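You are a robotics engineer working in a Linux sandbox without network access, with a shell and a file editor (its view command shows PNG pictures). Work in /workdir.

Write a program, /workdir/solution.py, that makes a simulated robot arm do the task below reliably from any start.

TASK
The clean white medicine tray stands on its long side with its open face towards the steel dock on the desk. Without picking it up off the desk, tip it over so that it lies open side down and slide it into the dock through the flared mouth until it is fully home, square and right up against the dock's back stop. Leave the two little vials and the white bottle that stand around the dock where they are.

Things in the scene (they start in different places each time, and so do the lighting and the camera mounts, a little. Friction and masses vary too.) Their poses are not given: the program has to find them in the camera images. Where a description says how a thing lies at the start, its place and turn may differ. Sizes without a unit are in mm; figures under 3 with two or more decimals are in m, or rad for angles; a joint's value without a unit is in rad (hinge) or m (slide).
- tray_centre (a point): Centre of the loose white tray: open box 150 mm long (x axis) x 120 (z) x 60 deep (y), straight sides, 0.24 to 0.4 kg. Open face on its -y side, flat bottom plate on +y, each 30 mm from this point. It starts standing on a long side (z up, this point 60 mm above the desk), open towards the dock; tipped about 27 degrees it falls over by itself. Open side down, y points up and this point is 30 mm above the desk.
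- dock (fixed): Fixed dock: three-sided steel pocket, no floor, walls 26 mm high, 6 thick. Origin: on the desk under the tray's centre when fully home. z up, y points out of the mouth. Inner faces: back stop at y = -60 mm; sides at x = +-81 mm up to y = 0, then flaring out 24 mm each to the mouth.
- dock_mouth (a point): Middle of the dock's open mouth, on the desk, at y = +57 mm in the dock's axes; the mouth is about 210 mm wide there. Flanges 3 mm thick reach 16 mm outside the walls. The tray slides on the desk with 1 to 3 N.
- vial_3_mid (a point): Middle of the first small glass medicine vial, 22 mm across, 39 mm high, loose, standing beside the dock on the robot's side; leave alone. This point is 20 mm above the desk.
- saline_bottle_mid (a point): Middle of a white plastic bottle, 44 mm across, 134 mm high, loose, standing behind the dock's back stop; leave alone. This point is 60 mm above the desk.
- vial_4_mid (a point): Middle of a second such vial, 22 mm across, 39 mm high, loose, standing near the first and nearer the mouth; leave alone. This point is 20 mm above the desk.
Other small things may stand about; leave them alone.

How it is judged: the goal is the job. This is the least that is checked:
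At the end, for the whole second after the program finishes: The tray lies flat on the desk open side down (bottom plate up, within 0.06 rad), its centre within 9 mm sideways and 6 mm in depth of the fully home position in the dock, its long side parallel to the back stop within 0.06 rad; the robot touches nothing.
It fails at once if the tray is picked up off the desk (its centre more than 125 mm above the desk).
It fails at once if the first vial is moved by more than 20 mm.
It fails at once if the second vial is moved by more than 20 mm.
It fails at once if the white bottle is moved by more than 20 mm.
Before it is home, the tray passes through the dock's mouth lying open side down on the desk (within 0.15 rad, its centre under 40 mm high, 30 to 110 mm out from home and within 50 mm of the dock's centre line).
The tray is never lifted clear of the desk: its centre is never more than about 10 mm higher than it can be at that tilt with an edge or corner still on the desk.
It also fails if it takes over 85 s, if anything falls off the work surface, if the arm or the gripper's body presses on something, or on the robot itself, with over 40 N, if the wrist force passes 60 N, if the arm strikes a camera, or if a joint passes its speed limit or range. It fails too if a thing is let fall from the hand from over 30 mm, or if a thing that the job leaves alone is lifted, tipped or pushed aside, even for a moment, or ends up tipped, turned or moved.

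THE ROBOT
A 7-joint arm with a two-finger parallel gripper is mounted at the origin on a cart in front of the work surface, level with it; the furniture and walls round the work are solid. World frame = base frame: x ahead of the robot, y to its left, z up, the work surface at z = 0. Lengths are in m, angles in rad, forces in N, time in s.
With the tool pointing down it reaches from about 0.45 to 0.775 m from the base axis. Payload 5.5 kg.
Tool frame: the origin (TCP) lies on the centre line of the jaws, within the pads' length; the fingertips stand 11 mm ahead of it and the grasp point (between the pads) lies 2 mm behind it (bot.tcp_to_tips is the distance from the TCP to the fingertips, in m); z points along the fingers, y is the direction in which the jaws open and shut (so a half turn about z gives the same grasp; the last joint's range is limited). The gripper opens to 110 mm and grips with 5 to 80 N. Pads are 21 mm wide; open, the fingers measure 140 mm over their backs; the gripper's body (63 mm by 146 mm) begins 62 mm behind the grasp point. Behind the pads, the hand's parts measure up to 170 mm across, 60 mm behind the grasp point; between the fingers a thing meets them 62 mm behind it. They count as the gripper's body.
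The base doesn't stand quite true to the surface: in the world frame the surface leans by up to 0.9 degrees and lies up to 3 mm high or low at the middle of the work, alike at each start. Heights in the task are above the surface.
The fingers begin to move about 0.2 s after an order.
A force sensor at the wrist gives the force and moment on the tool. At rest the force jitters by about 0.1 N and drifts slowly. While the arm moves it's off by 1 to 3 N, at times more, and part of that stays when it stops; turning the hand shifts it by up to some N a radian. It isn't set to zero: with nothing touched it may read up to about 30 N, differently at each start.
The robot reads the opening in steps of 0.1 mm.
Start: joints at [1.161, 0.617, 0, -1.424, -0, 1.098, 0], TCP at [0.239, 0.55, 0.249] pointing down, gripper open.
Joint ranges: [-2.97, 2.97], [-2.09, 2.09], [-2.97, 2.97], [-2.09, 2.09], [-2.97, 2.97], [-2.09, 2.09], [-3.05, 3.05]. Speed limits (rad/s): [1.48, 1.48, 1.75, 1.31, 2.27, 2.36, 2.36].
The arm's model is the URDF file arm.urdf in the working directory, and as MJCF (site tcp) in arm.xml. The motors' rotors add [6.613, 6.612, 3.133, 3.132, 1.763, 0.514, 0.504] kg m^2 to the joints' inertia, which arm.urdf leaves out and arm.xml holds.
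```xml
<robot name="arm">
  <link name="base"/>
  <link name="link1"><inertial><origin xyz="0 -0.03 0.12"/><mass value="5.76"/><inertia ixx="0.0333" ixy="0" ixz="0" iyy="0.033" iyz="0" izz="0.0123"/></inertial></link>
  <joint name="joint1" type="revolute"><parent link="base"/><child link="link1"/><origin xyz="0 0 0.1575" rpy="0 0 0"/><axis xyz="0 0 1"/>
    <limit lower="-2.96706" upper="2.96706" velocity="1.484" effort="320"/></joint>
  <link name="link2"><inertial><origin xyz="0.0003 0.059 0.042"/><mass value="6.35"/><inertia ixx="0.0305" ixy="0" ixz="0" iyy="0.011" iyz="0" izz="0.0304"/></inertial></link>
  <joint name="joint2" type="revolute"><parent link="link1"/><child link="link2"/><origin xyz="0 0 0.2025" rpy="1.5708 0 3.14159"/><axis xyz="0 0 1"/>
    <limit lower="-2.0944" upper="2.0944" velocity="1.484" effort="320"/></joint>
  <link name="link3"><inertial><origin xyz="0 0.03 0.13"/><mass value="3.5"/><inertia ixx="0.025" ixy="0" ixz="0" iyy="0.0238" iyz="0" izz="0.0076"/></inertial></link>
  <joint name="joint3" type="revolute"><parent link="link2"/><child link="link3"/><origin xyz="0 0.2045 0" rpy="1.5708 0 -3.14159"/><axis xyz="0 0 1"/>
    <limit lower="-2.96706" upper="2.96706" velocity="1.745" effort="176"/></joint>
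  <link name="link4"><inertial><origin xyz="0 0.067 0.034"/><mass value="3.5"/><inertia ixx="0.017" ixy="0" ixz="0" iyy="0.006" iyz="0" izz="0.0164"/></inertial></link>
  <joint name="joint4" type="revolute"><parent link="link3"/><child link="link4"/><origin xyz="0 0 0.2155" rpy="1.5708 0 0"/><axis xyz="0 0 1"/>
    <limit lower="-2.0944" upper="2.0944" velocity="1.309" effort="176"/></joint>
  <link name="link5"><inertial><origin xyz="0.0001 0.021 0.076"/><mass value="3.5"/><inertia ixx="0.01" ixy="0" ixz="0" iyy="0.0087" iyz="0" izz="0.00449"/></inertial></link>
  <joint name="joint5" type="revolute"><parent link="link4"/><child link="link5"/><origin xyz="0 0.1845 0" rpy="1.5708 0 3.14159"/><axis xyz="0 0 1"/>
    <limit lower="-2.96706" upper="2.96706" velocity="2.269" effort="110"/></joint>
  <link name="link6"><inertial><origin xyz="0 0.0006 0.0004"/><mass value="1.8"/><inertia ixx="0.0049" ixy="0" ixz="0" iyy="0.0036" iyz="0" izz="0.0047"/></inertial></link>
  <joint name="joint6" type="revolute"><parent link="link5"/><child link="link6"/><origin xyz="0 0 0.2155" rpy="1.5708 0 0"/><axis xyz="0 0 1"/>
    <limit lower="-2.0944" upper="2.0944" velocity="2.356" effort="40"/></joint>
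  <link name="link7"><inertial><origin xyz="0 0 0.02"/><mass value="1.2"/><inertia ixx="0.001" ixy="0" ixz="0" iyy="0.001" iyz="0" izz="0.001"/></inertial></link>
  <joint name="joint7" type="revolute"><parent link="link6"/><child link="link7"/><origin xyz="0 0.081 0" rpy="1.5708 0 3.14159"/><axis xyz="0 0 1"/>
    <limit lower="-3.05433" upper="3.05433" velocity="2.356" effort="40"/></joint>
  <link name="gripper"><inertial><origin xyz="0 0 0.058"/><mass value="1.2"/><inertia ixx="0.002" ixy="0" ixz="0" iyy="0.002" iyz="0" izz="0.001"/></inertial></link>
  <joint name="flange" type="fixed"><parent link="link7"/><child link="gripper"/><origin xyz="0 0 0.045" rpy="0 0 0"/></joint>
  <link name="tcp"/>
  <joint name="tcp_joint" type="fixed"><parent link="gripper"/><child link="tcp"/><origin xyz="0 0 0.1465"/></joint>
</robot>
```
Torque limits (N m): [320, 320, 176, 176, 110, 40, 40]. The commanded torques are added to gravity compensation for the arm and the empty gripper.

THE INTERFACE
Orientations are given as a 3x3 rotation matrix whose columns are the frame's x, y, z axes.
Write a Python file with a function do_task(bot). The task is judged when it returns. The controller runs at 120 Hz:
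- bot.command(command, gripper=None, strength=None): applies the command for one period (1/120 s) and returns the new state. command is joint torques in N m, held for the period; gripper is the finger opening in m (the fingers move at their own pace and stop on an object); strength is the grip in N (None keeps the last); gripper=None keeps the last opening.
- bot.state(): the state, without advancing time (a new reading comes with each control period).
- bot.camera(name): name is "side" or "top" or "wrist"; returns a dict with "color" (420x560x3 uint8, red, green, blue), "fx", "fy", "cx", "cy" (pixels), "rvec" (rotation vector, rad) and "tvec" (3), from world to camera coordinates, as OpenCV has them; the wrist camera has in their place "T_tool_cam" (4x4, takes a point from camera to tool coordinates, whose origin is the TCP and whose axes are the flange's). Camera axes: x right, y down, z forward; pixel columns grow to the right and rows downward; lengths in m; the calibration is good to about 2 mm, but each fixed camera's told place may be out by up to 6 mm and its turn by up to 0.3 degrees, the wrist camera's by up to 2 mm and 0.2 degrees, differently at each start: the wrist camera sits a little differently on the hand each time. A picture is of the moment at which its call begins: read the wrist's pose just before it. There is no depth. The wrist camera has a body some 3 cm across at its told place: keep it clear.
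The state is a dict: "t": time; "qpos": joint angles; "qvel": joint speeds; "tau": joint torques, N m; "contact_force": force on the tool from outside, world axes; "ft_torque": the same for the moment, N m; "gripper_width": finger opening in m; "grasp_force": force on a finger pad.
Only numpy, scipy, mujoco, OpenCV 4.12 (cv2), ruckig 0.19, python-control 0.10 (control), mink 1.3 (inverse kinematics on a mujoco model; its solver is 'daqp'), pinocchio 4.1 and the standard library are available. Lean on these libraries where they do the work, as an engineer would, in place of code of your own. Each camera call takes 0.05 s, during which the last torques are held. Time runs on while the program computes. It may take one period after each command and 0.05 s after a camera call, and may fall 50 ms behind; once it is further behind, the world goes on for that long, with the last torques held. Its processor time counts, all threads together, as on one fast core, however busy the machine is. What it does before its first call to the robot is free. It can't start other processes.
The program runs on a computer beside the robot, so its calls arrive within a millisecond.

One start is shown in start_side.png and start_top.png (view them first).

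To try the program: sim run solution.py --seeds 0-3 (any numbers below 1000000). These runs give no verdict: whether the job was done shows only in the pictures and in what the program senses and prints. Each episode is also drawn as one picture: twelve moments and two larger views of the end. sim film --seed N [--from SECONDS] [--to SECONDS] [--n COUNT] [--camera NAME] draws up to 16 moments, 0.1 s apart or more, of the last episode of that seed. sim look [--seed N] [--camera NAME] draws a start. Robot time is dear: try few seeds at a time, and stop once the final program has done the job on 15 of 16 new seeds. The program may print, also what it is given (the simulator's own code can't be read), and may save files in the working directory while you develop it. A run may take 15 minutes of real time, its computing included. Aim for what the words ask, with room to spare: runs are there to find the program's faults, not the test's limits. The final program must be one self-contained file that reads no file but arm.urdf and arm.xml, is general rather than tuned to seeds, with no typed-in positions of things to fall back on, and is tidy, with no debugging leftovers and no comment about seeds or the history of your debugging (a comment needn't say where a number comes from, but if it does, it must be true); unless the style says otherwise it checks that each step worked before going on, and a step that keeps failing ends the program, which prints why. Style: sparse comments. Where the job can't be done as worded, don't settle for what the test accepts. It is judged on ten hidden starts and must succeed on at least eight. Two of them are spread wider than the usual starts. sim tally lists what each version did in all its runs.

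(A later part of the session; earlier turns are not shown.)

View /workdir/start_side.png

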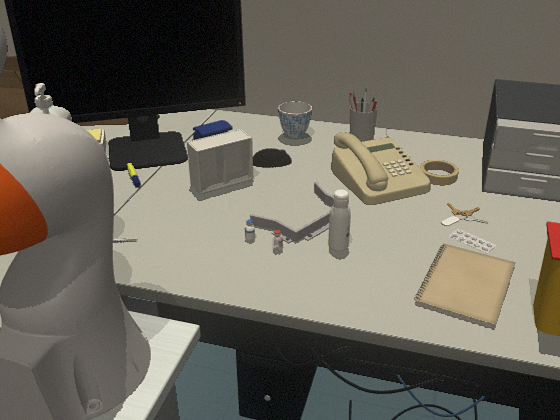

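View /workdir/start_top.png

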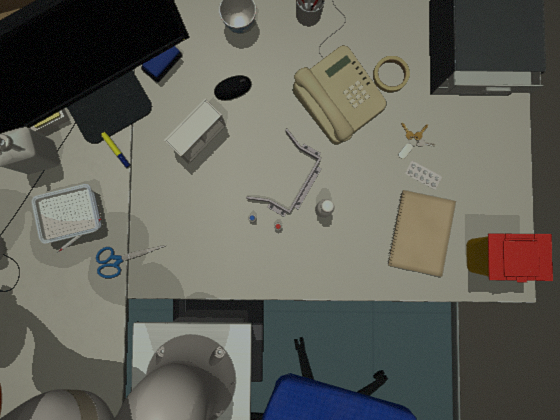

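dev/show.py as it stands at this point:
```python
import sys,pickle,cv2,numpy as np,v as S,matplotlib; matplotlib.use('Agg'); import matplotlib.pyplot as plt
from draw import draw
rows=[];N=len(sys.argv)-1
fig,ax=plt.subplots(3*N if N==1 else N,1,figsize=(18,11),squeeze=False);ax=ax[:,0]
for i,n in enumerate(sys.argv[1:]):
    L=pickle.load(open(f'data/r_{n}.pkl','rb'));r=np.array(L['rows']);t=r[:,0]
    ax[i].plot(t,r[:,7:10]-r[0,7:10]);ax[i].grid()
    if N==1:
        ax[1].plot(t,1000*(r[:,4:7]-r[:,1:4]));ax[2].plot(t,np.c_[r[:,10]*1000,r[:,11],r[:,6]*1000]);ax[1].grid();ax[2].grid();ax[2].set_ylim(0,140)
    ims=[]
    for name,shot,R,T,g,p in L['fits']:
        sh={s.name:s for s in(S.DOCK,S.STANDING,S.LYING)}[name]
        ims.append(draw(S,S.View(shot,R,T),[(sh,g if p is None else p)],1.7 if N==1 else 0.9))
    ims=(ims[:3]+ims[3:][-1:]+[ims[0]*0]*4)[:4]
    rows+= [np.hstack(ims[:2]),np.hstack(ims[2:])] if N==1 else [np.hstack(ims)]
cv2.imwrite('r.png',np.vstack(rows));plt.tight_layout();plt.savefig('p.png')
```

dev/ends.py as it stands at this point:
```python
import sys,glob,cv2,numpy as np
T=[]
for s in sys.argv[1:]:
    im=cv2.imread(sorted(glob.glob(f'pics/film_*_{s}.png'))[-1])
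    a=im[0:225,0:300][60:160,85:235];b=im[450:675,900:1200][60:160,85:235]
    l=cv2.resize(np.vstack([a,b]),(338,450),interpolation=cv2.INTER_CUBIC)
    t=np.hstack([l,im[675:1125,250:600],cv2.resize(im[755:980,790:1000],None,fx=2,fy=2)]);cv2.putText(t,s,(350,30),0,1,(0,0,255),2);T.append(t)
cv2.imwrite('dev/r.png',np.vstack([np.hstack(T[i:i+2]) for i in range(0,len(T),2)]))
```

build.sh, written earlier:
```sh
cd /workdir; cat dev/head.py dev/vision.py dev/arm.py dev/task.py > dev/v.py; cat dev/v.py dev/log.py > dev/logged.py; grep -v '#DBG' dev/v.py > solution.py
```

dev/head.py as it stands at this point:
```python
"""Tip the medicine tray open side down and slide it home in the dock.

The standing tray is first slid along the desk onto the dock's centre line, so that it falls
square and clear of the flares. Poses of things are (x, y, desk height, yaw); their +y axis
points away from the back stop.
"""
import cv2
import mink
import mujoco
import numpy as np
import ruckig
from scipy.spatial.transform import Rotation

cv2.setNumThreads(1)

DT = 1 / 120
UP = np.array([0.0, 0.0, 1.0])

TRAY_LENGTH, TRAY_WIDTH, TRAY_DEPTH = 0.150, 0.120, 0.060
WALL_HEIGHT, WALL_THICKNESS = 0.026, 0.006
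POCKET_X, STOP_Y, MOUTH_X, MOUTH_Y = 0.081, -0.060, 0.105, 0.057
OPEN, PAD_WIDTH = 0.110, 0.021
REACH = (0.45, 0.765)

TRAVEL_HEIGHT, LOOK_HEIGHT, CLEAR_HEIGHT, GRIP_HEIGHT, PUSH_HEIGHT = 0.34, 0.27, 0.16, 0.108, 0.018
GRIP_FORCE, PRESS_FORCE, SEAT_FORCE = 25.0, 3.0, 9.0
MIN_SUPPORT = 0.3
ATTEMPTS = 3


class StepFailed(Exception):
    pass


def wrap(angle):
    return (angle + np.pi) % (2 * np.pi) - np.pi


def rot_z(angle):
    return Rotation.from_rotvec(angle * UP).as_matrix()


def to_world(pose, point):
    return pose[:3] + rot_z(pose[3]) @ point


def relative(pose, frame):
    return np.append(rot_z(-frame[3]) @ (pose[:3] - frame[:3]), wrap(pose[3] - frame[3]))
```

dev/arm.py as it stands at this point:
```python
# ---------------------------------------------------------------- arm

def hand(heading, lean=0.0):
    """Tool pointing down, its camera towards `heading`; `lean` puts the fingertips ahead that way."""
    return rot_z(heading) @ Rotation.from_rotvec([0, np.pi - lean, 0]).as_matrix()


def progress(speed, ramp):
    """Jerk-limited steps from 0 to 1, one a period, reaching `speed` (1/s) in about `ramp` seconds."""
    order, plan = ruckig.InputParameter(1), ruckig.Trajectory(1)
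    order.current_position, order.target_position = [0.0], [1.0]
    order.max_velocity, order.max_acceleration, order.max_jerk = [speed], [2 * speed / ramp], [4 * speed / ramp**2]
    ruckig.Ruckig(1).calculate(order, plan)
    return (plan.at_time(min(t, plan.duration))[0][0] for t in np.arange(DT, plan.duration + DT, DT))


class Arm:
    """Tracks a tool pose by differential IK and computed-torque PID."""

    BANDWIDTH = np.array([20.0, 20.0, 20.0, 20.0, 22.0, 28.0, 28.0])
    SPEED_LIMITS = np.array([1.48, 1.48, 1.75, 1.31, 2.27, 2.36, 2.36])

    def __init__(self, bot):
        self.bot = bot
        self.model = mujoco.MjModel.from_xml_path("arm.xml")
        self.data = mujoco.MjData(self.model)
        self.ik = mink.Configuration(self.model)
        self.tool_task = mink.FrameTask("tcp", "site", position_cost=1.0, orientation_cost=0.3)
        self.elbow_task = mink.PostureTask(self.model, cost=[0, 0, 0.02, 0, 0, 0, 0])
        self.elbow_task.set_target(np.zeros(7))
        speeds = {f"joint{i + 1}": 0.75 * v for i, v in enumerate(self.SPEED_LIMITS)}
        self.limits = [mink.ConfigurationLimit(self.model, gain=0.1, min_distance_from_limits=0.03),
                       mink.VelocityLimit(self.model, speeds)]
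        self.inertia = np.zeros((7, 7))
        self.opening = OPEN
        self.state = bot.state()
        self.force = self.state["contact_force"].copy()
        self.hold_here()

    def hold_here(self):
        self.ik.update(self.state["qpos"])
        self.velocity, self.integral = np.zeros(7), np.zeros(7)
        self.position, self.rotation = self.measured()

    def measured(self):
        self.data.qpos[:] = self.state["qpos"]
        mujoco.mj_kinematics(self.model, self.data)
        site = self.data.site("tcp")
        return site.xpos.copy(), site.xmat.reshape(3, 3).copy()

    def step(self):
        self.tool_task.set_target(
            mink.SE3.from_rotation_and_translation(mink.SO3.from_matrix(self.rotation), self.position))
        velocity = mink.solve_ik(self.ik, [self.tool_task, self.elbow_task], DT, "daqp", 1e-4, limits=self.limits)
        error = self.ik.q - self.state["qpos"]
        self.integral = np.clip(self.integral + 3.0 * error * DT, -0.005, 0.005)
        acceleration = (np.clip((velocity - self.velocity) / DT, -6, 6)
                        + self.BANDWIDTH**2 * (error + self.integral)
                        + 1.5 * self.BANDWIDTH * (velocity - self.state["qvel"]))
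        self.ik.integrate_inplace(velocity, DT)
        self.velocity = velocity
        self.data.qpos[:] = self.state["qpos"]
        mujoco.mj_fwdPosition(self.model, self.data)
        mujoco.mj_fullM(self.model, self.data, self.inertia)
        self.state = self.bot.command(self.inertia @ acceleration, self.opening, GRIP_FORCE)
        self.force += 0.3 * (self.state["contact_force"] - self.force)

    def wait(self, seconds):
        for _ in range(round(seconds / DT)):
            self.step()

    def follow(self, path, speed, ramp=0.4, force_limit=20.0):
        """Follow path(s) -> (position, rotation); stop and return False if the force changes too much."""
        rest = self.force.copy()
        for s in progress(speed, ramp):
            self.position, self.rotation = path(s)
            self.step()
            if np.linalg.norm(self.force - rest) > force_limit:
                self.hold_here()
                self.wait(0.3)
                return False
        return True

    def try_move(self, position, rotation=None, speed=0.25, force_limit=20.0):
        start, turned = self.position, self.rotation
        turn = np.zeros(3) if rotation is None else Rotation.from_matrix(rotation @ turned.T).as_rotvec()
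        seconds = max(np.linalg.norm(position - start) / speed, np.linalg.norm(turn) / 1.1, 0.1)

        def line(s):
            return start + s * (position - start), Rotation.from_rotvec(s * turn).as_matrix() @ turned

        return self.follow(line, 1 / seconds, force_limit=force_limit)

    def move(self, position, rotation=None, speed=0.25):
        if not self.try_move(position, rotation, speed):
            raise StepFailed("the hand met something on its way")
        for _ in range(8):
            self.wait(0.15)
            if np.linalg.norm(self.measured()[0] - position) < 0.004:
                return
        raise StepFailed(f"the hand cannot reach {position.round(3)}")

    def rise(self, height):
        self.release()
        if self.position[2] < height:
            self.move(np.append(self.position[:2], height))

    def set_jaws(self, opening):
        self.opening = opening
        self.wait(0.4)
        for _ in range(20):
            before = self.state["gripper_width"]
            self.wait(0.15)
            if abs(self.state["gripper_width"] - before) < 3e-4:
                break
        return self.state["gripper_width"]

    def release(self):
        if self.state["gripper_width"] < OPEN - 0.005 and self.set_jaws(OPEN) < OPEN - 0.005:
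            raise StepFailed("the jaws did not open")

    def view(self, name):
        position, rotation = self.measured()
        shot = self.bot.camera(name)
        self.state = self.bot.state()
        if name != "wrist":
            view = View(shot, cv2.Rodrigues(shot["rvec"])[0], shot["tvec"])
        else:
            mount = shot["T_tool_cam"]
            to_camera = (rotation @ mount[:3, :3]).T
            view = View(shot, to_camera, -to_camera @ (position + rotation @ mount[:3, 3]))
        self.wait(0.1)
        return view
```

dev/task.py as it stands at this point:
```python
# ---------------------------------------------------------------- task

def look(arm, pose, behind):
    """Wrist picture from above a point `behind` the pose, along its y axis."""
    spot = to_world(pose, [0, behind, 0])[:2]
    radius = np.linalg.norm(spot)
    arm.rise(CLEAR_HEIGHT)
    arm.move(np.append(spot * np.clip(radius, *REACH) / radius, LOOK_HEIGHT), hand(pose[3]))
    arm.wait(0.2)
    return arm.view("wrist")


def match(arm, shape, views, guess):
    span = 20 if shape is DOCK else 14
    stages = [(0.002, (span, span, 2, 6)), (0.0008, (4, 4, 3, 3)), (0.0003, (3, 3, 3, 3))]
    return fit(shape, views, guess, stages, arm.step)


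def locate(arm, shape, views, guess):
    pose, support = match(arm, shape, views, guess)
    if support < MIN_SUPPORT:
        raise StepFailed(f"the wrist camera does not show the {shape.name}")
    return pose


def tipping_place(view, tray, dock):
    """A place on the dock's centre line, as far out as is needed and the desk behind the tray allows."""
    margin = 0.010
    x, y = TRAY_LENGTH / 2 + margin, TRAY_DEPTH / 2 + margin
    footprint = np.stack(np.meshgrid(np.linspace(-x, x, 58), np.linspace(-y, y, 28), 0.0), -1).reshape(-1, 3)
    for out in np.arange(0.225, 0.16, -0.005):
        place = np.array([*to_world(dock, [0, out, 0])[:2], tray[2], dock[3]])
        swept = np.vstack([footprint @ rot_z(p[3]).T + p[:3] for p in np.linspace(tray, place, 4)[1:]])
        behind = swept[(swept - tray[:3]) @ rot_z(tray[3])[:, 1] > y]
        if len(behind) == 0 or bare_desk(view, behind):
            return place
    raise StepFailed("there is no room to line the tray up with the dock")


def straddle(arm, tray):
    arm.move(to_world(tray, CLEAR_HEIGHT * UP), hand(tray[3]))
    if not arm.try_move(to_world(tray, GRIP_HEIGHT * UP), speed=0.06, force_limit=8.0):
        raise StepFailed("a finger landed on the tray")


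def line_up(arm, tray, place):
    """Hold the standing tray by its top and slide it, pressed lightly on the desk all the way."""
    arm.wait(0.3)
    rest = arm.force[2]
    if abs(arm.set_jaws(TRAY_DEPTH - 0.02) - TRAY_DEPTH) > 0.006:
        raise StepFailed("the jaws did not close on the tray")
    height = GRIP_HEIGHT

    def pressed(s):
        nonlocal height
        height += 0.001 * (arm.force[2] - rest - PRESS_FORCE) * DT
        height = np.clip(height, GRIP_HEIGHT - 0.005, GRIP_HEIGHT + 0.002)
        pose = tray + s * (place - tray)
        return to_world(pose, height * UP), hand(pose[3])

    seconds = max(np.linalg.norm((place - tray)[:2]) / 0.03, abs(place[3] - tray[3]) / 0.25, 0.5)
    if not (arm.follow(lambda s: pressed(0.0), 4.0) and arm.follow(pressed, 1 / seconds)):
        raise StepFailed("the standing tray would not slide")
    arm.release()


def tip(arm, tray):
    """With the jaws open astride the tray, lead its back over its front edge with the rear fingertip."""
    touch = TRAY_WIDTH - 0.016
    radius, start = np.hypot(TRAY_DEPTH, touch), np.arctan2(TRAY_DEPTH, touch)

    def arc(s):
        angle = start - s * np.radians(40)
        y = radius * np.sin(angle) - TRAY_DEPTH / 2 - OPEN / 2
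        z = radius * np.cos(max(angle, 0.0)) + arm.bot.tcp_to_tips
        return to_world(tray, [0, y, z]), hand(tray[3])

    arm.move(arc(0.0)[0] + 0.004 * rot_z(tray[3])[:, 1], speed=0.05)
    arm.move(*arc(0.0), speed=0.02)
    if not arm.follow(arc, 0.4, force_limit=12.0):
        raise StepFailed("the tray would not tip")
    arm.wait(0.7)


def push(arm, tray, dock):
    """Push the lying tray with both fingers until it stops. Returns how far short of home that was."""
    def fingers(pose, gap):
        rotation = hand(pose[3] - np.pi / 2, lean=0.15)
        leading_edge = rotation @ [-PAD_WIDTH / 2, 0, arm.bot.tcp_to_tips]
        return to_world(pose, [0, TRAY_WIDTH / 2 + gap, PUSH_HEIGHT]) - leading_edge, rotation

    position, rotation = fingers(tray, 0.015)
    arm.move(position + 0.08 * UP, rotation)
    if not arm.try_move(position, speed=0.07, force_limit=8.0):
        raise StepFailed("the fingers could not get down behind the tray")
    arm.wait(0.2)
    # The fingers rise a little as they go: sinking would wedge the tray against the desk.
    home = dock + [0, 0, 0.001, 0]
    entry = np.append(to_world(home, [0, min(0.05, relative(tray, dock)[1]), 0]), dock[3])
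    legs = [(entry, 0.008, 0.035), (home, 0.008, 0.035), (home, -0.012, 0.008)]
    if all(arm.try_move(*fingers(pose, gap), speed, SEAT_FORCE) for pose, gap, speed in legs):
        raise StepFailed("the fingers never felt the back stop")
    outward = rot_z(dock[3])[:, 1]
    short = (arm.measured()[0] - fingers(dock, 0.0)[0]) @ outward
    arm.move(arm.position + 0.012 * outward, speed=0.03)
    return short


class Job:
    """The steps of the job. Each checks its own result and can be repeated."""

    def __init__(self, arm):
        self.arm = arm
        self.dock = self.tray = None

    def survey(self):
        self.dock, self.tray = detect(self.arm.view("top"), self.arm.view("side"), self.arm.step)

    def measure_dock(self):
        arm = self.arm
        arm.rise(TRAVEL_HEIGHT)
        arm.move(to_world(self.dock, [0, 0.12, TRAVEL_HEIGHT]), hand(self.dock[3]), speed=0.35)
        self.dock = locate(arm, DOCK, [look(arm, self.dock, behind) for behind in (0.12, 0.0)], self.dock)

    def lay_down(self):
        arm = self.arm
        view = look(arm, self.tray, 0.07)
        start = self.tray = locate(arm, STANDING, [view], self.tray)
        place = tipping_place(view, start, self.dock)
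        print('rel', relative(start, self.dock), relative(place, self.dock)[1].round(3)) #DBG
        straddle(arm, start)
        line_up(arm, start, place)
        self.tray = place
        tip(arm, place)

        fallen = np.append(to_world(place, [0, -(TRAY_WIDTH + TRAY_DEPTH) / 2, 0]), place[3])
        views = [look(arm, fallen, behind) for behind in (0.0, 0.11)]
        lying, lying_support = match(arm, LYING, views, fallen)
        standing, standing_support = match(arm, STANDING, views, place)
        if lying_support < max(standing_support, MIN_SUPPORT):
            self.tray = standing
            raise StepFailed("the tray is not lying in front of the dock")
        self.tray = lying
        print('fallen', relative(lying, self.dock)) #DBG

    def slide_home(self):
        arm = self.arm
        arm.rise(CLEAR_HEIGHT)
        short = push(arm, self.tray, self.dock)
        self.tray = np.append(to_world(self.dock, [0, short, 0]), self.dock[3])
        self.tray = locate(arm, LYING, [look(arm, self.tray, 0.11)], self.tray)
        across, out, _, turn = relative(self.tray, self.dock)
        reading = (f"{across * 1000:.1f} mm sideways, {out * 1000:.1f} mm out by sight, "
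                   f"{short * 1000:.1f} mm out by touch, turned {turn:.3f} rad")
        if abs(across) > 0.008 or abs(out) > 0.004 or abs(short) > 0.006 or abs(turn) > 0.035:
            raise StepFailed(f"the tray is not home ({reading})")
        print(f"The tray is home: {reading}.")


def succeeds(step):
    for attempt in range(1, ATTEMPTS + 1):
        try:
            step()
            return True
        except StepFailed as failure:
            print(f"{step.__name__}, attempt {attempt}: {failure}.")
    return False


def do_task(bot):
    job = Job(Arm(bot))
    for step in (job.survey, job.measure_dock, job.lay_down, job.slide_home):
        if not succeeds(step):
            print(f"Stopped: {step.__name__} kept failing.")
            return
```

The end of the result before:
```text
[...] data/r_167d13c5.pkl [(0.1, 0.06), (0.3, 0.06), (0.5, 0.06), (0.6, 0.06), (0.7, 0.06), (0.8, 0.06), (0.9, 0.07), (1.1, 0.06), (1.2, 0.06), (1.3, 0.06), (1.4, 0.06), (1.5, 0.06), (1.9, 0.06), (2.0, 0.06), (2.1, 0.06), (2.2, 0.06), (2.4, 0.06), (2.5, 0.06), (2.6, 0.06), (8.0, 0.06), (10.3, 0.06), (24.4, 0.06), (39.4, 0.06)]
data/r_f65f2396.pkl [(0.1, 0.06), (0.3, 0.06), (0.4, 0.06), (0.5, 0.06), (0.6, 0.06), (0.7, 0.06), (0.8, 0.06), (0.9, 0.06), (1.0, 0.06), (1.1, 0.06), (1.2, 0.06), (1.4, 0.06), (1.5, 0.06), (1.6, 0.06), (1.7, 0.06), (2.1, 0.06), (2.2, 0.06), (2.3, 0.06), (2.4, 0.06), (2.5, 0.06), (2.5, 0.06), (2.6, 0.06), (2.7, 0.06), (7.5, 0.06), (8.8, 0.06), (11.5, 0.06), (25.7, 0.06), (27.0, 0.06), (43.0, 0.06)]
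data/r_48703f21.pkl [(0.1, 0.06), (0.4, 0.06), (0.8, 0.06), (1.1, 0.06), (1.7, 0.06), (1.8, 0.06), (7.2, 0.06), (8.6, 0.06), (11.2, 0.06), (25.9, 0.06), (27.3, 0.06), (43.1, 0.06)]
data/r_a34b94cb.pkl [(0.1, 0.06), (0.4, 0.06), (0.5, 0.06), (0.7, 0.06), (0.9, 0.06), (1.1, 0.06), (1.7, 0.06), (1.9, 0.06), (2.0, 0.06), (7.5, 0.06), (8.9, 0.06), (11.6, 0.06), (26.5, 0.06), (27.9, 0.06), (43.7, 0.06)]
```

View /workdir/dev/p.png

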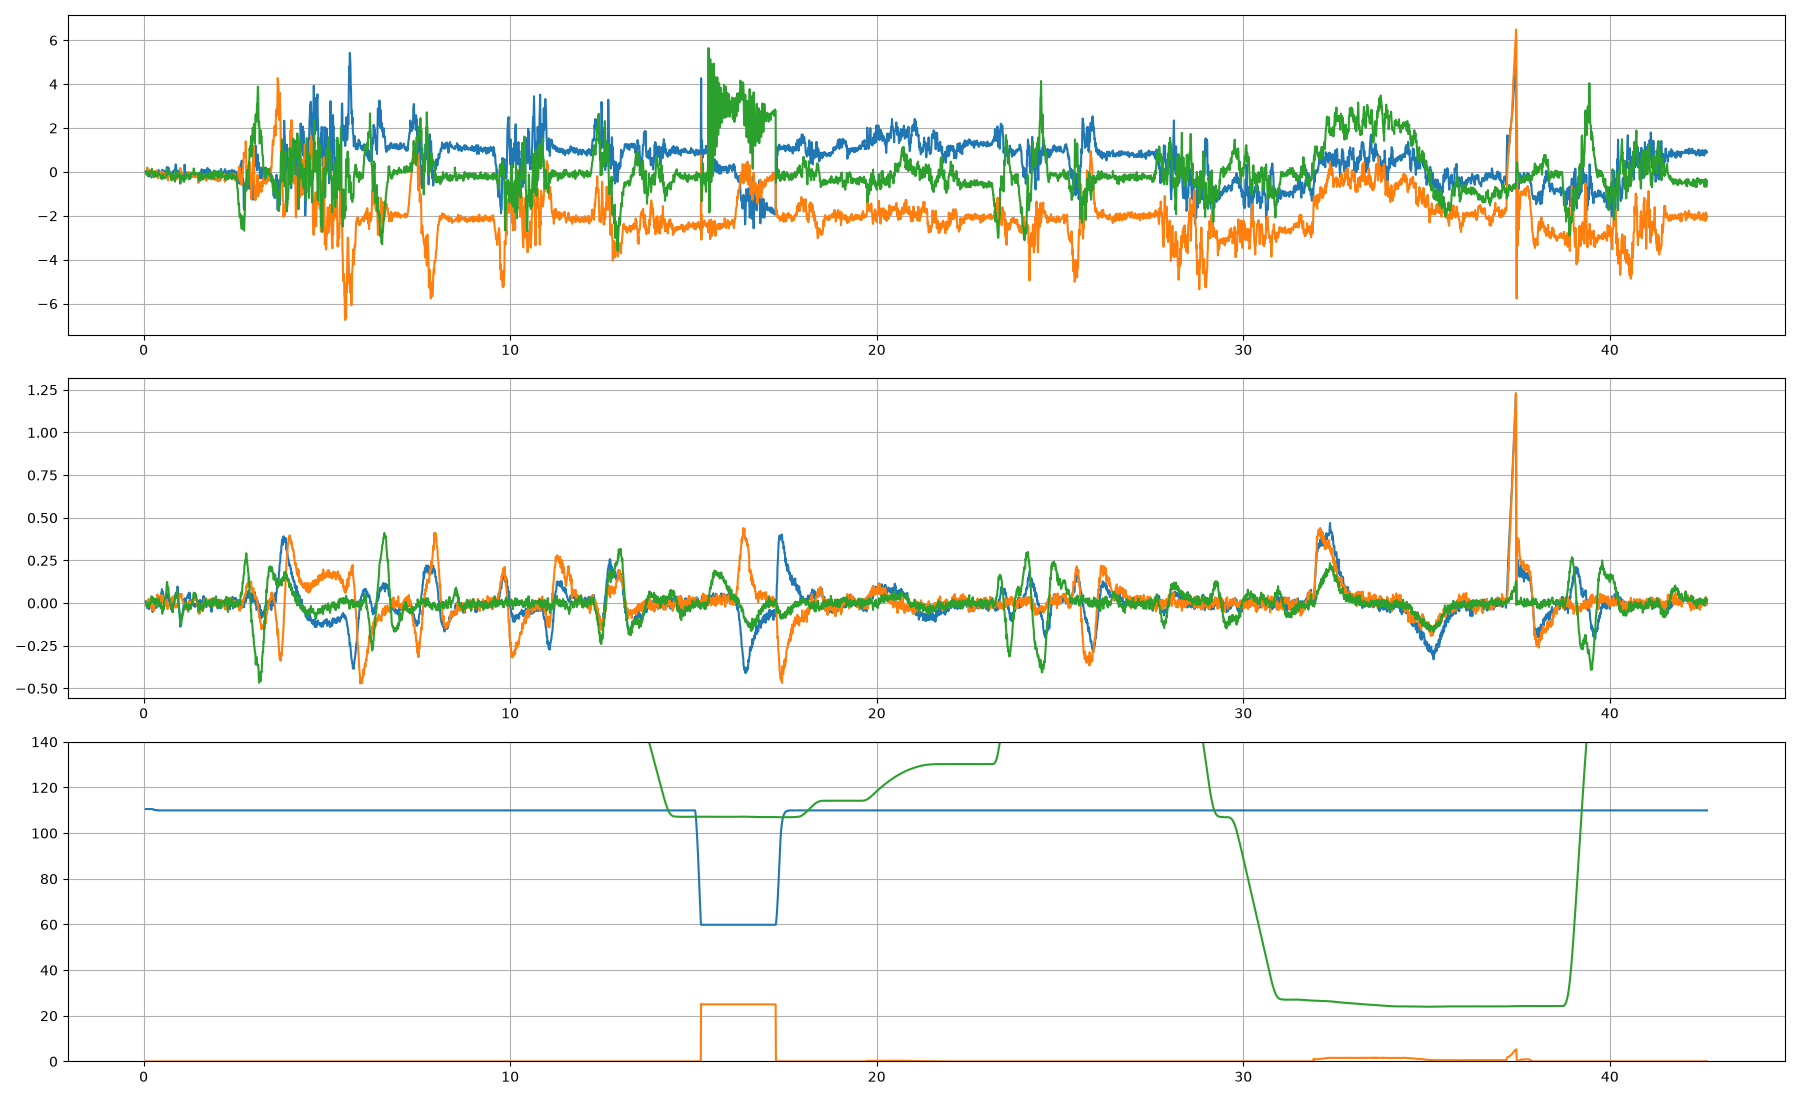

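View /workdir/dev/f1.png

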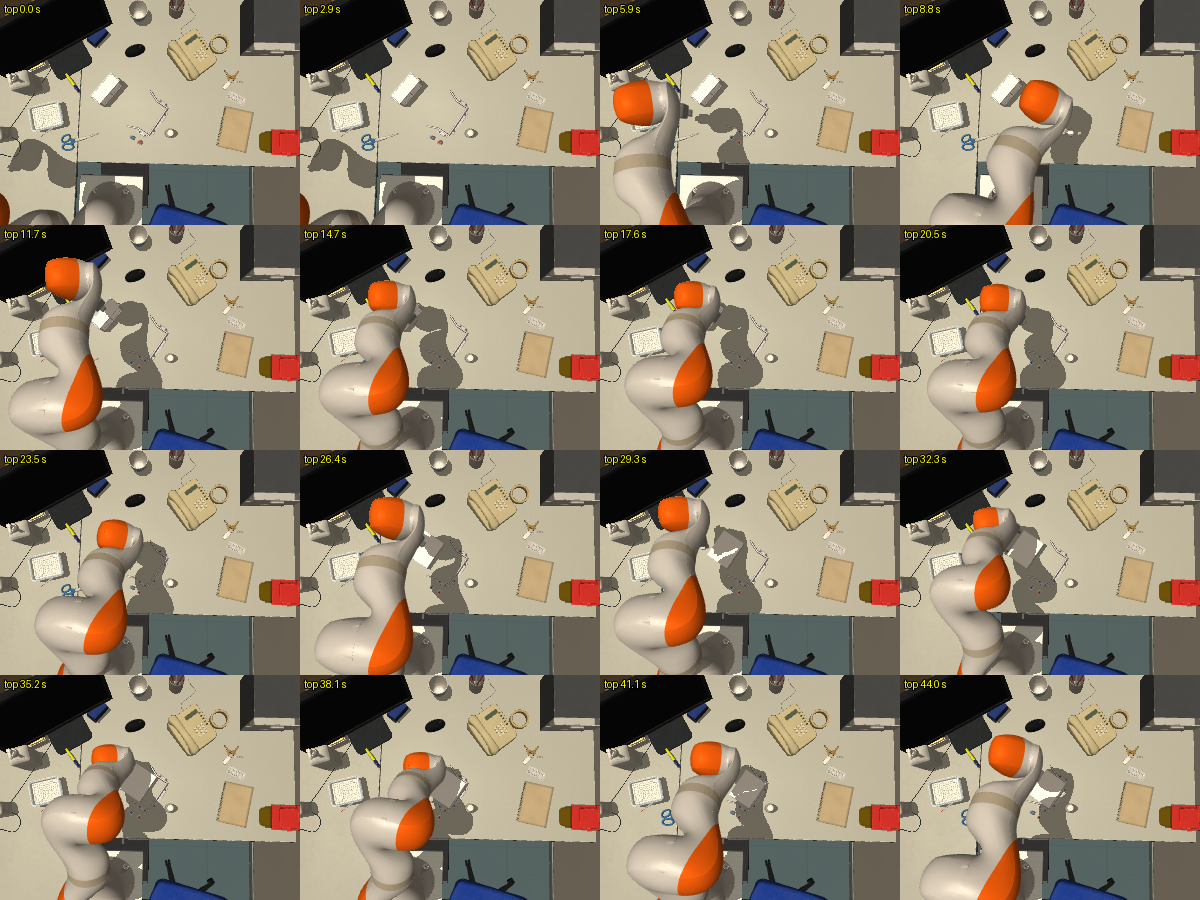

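```bash
cd /workdir; cp dev/logged.py dev/old_logged.py; python3 - <<'E'
def sub(s,a,b):
    assert a in s,a
    return s.replace(a,b)
s=open('dev/head.py').read()
s=sub(s,"import cv2\n","import gc\nimport time\n\nimport cv2\n")
open('dev/head.py','w').write(s)
s=open('dev/arm.py').read()
s=sub(s,'def progress(speed, ramp):','def profile(speed, ramp=0.4):')
s=sub(s,'Jerk-limited steps from 0 to 1, one a period, reaching','Jerk-limited trajectory from 0 to 1, reaching')
s=sub(s,"    return (plan.at_time(min(t, plan.duration))[0][0] for t in np.arange(DT, plan.duration + DT, DT))","    return plan")
s=sub(s,"speed, ramp=0.4, force_limit","speed, force_limit")
s=sub(s,'''        for s in progress(speed, ramp):
            self.position, self.rotation = path(s)
''','''        plan, began, elapsed = profile(speed), self.state["t"], 0.0
        while elapsed < plan.duration:
            elapsed = min(self.state["t"] + DT - began, plan.duration)
            self.position, self.rotation = path(plan.at_time(elapsed)[0][0])
''')
s=sub(s,'''        self.state = self.bot.command(self.inertia @ acceleration, self.opening, GRIP_FORCE)
''','''        due = self.state["t"] + DT
        self.state = self.bot.command(self.inertia @ acceleration, self.opening, GRIP_FORCE)
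        self.commanded_at = time.process_time()
        # If the command came late the arm has coasted on, and so must its reference.
        self.ik.integrate_inplace(velocity, max(self.state["t"] - due, 0.0))
''')
s=sub(s,'''    def follow(''','''    def catch_up(self):
        """Servo for longer than the program has just computed, so that it does not fall behind."""
        self.wait(DT + time.process_time() - self.commanded_at)

    def follow(''')
s=sub(s,"        self.state = bot.state()\n","        self.state = bot.state()\n        self.commanded_at = time.process_time()\n")
open('dev/arm.py','w').write(s)
s=open('dev/task.py').read()
s=sub(s,"arm.step)","arm.catch_up)")
s=sub(s,"home = dock + [0, 0, 0.001, 0]","home = np.array([dock[0], dock[1], tray[2] + 0.001, dock[3]])")
s=sub(s,"    job = Job(","    gc.freeze()  # keeps garbage collections short enough for the servo loop\n    job = Job(")
open('dev/task.py','w').write(s)
E
sh dev/build.sh
cat > dev/stall.py <<'E'

import time
_s2=Arm.step; _done=[]
def _st(self):
    if not _done and self.state['qpos'][0]<0.5:
        _done.append(1); a=time.process_time()
        while time.process_time()-a<0.12: pass
    t=self.state['t']; _s2(self)
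    if self.state['t']-t>.02 and _done: print('gap',round(t,2),round(self.state['t']-t,3))
Arm.step=_st
E
cat dev/old_logged.py dev/stall.py > dev/inj_old.py; cat >> dev/inj_old.py <<'E'
Job.lay_down=Job.slide_home=lambda s:None
E
cat dev/logged.py dev/stall.py > dev/inj.py; cat >> dev/inj.py <<'E'
_tip=tip;_n=[]
def tip(arm,t):
    _n.append(1)
    if len(_n)>1: _tip(arm,t)
_s3=Arm.step;_k=[]
def _jam(self):
    _s3(self)
    if self.position[2]<0.04:
        _k.append(1)
        if len(_k)==400: self.force[0]+=12
Arm.step=_jam
E
sim run dev/inj_old.py --seeds 108; sim run dev/inj.py --seeds 108 | tee dev/o.txt; cd dev; python3 show.py $(grep ' log ' o.txt | awk '{print $2}')
```

View /workdir/dev/p.png

```text
seed 108: ran (10.92 s, 0.57 s of it while the program computed)
  peaks (forces smoothed over 0.04 s; joint_speed as a share of its limit): {'wrist_N': 9.91, 'joint_speed': 0.54}
  printed:
    gap 4.72 0.075
    9.6 dock [ 0.4615 -0.1756 -0.0042 -0.5703] moved [ 0.0045  0.0049 -0.0042 -0.0276] 0.58
    log a5fbe247
seed 108 drawn, picture: /workdir/pics/film_33_108.png
1 run
seed 108: ran (67.49 s, 0.06 s of it while the program computed)
  peaks (forces smoothed over 0.04 s; joint_speed as a share of its limit): {'wrist_N': 9.86, 'joint_speed': 0.55}
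  printed:
    gap 6.53 0.067
    11.8 dock [ 0.4599 -0.175  -0.0056 -0.5703] moved [ 0.0029  0.0055 -0.0056 -0.0276] 0.58
    14.4 standing tray [ 0.5753  0.0283 -0.0008 -0.679 ] moved [-0.0017  0.0048 -0.0008  0.    ] 0.67
    rel [-0.0126  0.2334  0.0048 -0.1087] 0.225
    24.0 lying tray [ 0.5483 -0.0574 -0.0002 -0.5727] moved [ 0.0155  0.004   0.0006 -0.0024] 0.17
    24.6 standing tray [ 0.5811  0.0144 -0.0014 -0.5739] moved [-0.0003  0.     -0.0006 -0.0036] 0.65
    lay_down, attempt 1: the tray is not lying in front of the dock.
    26.2 standing tray [ 0.5811  0.0141 -0.001  -0.5679] moved [ 0.     -0.0003  0.0004  0.006 ] 0.69
    rel [-0.0001  0.2246  0.0046  0.0024] 0.225
    41.1 lying tray [ 0.5311 -0.0622 -0.0004 -0.5703] moved [-0.0017 -0.0008  0.0006  0.    ] 0.73
    41.6 standing tray [ 0.5803  0.0247  0.0046 -0.5703] moved [-0.0011  0.0103  0.0056  0.    ] 0.2
    fallen [-0.001   0.1334  0.0052  0.    ]
    53.3 lying tray [ 0.492  -0.1247 -0.0014 -0.5667] moved [-0.0005 -0.0005  0.0042  0.0036] 0.68
    slide_home, attempt 1: the tray is not home (-0.2 mm sideways, 59.7 mm out by sight, 60.3 mm out by touch, turned 0.004 rad).
    66.2 lying tray [ 0.4606 -0.1739 -0.0022 -0.5703] moved [0.     0.     0.0034 0.    ] 0.68
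    The tray is home: -0.0 mm sideways, 1.3 mm out by sight, 1.3 mm out by touch, turned 0.000 rad.
    log a626e0ad
seed 108 drawn, picture: /workdir/pics/film_34_108.png
1 run
```

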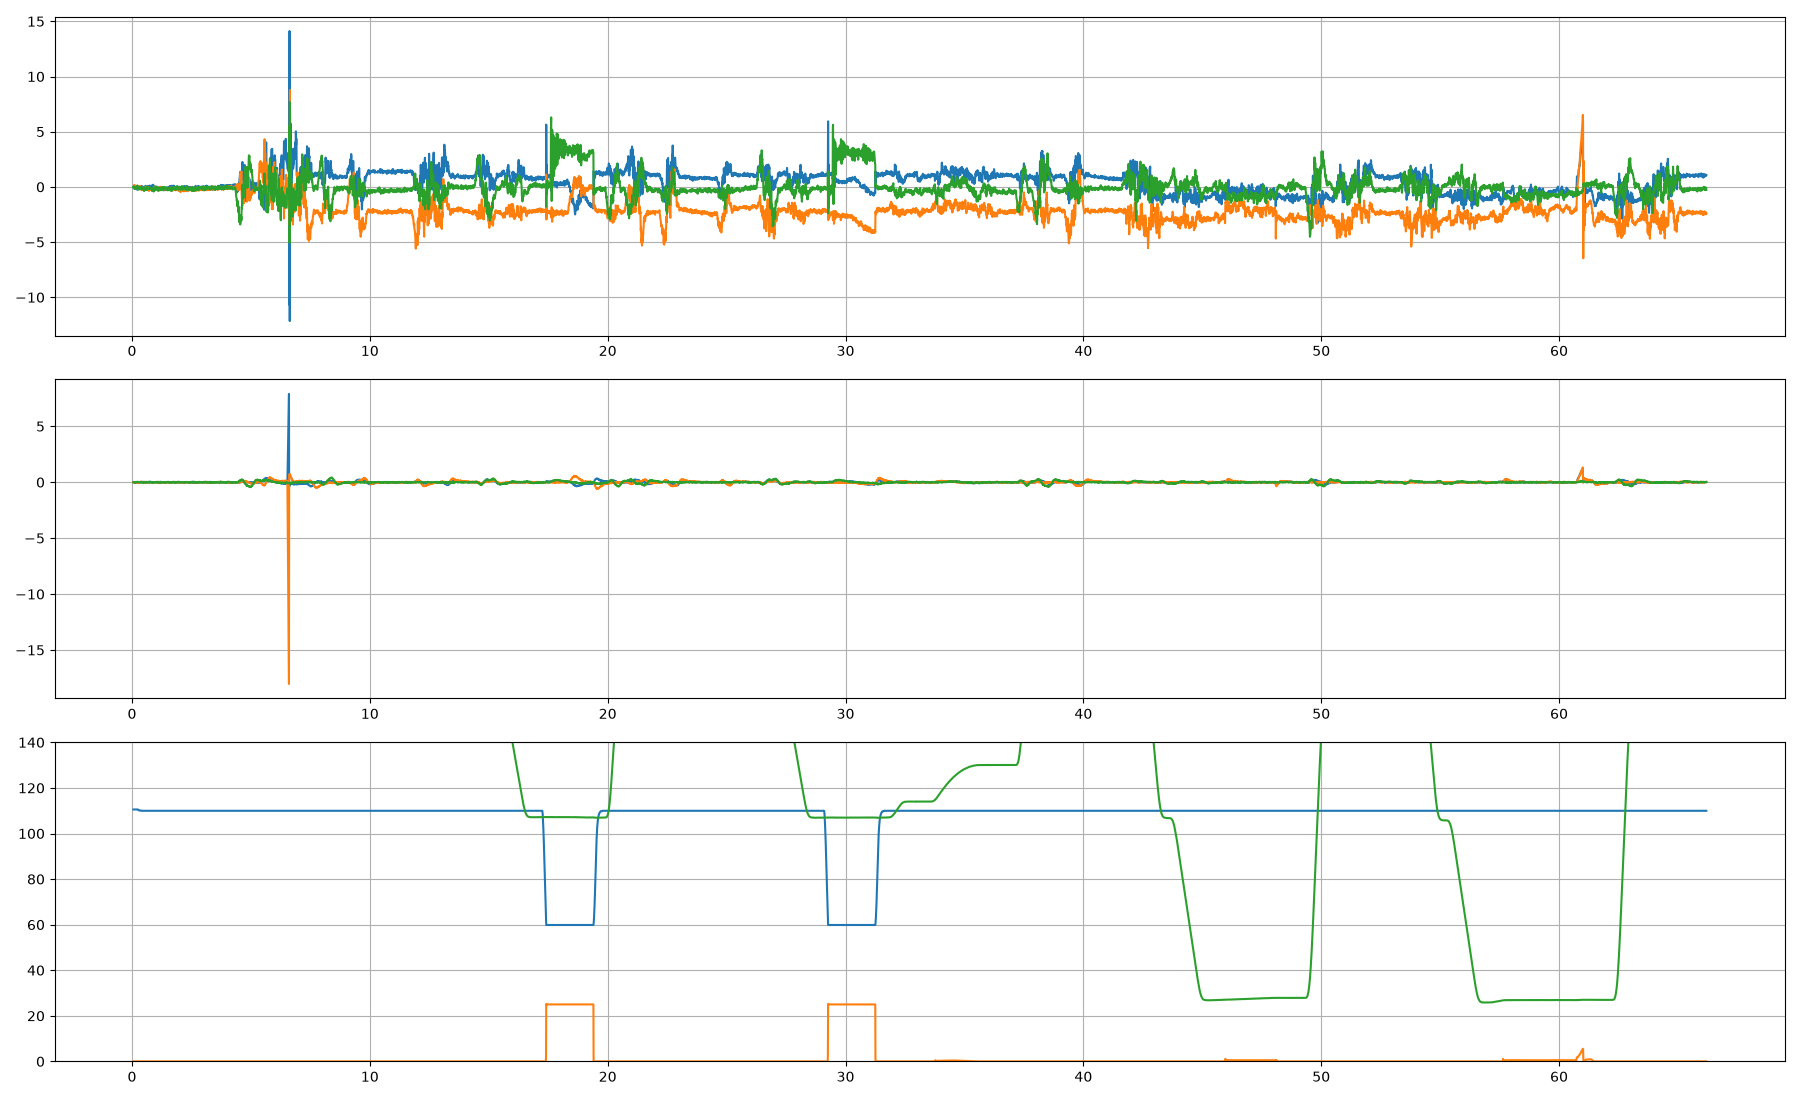

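```bash
cd /workdir; sim run solution.py --seeds 200-207 | grep -v -e drawn -e printed; python3 dev/ends.py $(seq 200 207)
```

View /workdir/dev/r.png

```text
seed 200: stopped at 40.57 s: the program stopped with an error, or used up its computing time (40.57 s)
  peaks (forces smoothed over 0.04 s; joint_speed as a share of its limit): {'wrist_N': 9.62, 'joint_speed': 0.54}
    Traceback (most recent call last):
      File "/workdir/solution.py", line 536, in do_task
        if not succeeds(step):
               ~~~~~~~~^^^^^^
      File "/workdir/solution.py", line 525, in succeeds
        step()
        ~~~~^^
      File "/workdir/solution.py", line 511, in slide_home
        short = push(arm, self.tray, self.dock)
      File "/workdir/solution.py", line 469, in push
        arm.move(arm.position + 0.012 * outward, speed=0.03)
        ~~~~~~~~^^^^^^^^^^^^^^^^^^^^^^^^^^^^^^^^^^^^^^^^^^^^
      File "/workdir/solution.py", line 324, in move
        if not self.try_move(position, rotation, speed):
               ~~~~~~~~~~~~~^^^^^^^^^^^^^^^^^^^^^^^^^^^
      File "/workdir/solution.py", line 321, in try_move
        return self.follow(line, 1 / seconds, force_limit=force_limit)
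               ~~~~~~~~~~~^^^^^^^^^^^^^^^^^^^^^^^^^^^^^^^^^^^^^^^^^^^^
      File "/workdir/solution.py", line 302, in follow
        plan, began, elapsed = profile(speed), self.state["t"], 0.0
                               ~~~~~~~^^^^^^^
      File "/workdir/solution.py", line 231, in profile
        ruckig.Ruckig(1).calculate(order, plan)
        ~~~~~~~~~~~~~~~~~~~~~~~~~~^^^^^^^^^^^^^
    ruckig.RuckigError: 
    [ruckig] error in step 1, dof: 0 input: 
    inp.current_position = [0]
    inp.current_velocity = [0]
    inp.current_acceleration = [0]
    inp.target_position = [1]
    inp.target_velocity = [0]
    inp.target_acceleration = [0]
    inp.max_velocity = [2.499999999999999]
    inp.max_acceleration = [12.49999999999999]
    inp.max_jerk = [62.49999999999996]
    inp.max_position = [inf]
    inp.min_position = [-inf]
seed 201: ran (46.69 s)
  peaks (forces smoothed over 0.04 s; joint_speed as a share of its limit): {'wrist_N': 9.8, 'joint_speed': 0.62}
    The tray is home: -0.2 mm sideways, 1.0 mm out by sight, 1.7 mm out by touch, turned 0.007 rad.
seed 202: ran (46.55 s)
  peaks (forces smoothed over 0.04 s; joint_speed as a share of its limit): {'wrist_N': 9.69, 'joint_speed': 0.55}
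    The tray is home: 0.3 mm sideways, 0.2 mm out by sight, 0.1 mm out by touch, turned 0.004 rad.
seed 203: ran (46.8 s)
  peaks (forces smoothed over 0.04 s; joint_speed as a share of its limit): {'wrist_N': 9.72, 'joint_speed': 0.58}
    The tray is home: -0.5 mm sideways, 0.8 mm out by sight, 1.5 mm out by touch, turned 0.010 rad.
seed 204: ran (46.92 s)
  peaks (forces smoothed over 0.04 s; joint_speed as a share of its limit): {'wrist_N': 9.55, 'joint_speed': 0.6}
    The tray is home: 0.0 mm sideways, 0.7 mm out by sight, 0.7 mm out by touch, turned 0.013 rad.
seed 205: ran (47.97 s)
  peaks (forces smoothed over 0.04 s; joint_speed as a share of its limit): {'wrist_N': 9.37, 'joint_speed': 0.56}
    The tray is home: 0.3 mm sideways, 0.9 mm out by sight, 0.4 mm out by touch, turned 0.007 rad.
seed 206: ran (46.36 s)
  peaks (forces smoothed over 0.04 s; joint_speed as a share of its limit): {'wrist_N': 9.92, 'joint_speed': 0.63}
    The tray is home: 0.9 mm sideways, 0.6 mm out by sight, 1.0 mm out by touch, turned 0.010 rad.
seed 207: ran (48.12 s)
  peaks (forces smoothed over 0.04 s; joint_speed as a share of its limit): {'wrist_N': 9.52, 'joint_speed': 0.54}
    The tray is home: -0.1 mm sideways, -0.4 mm out by sight, -1.6 mm out by touch, turned 0.010 rad.
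8 run
```

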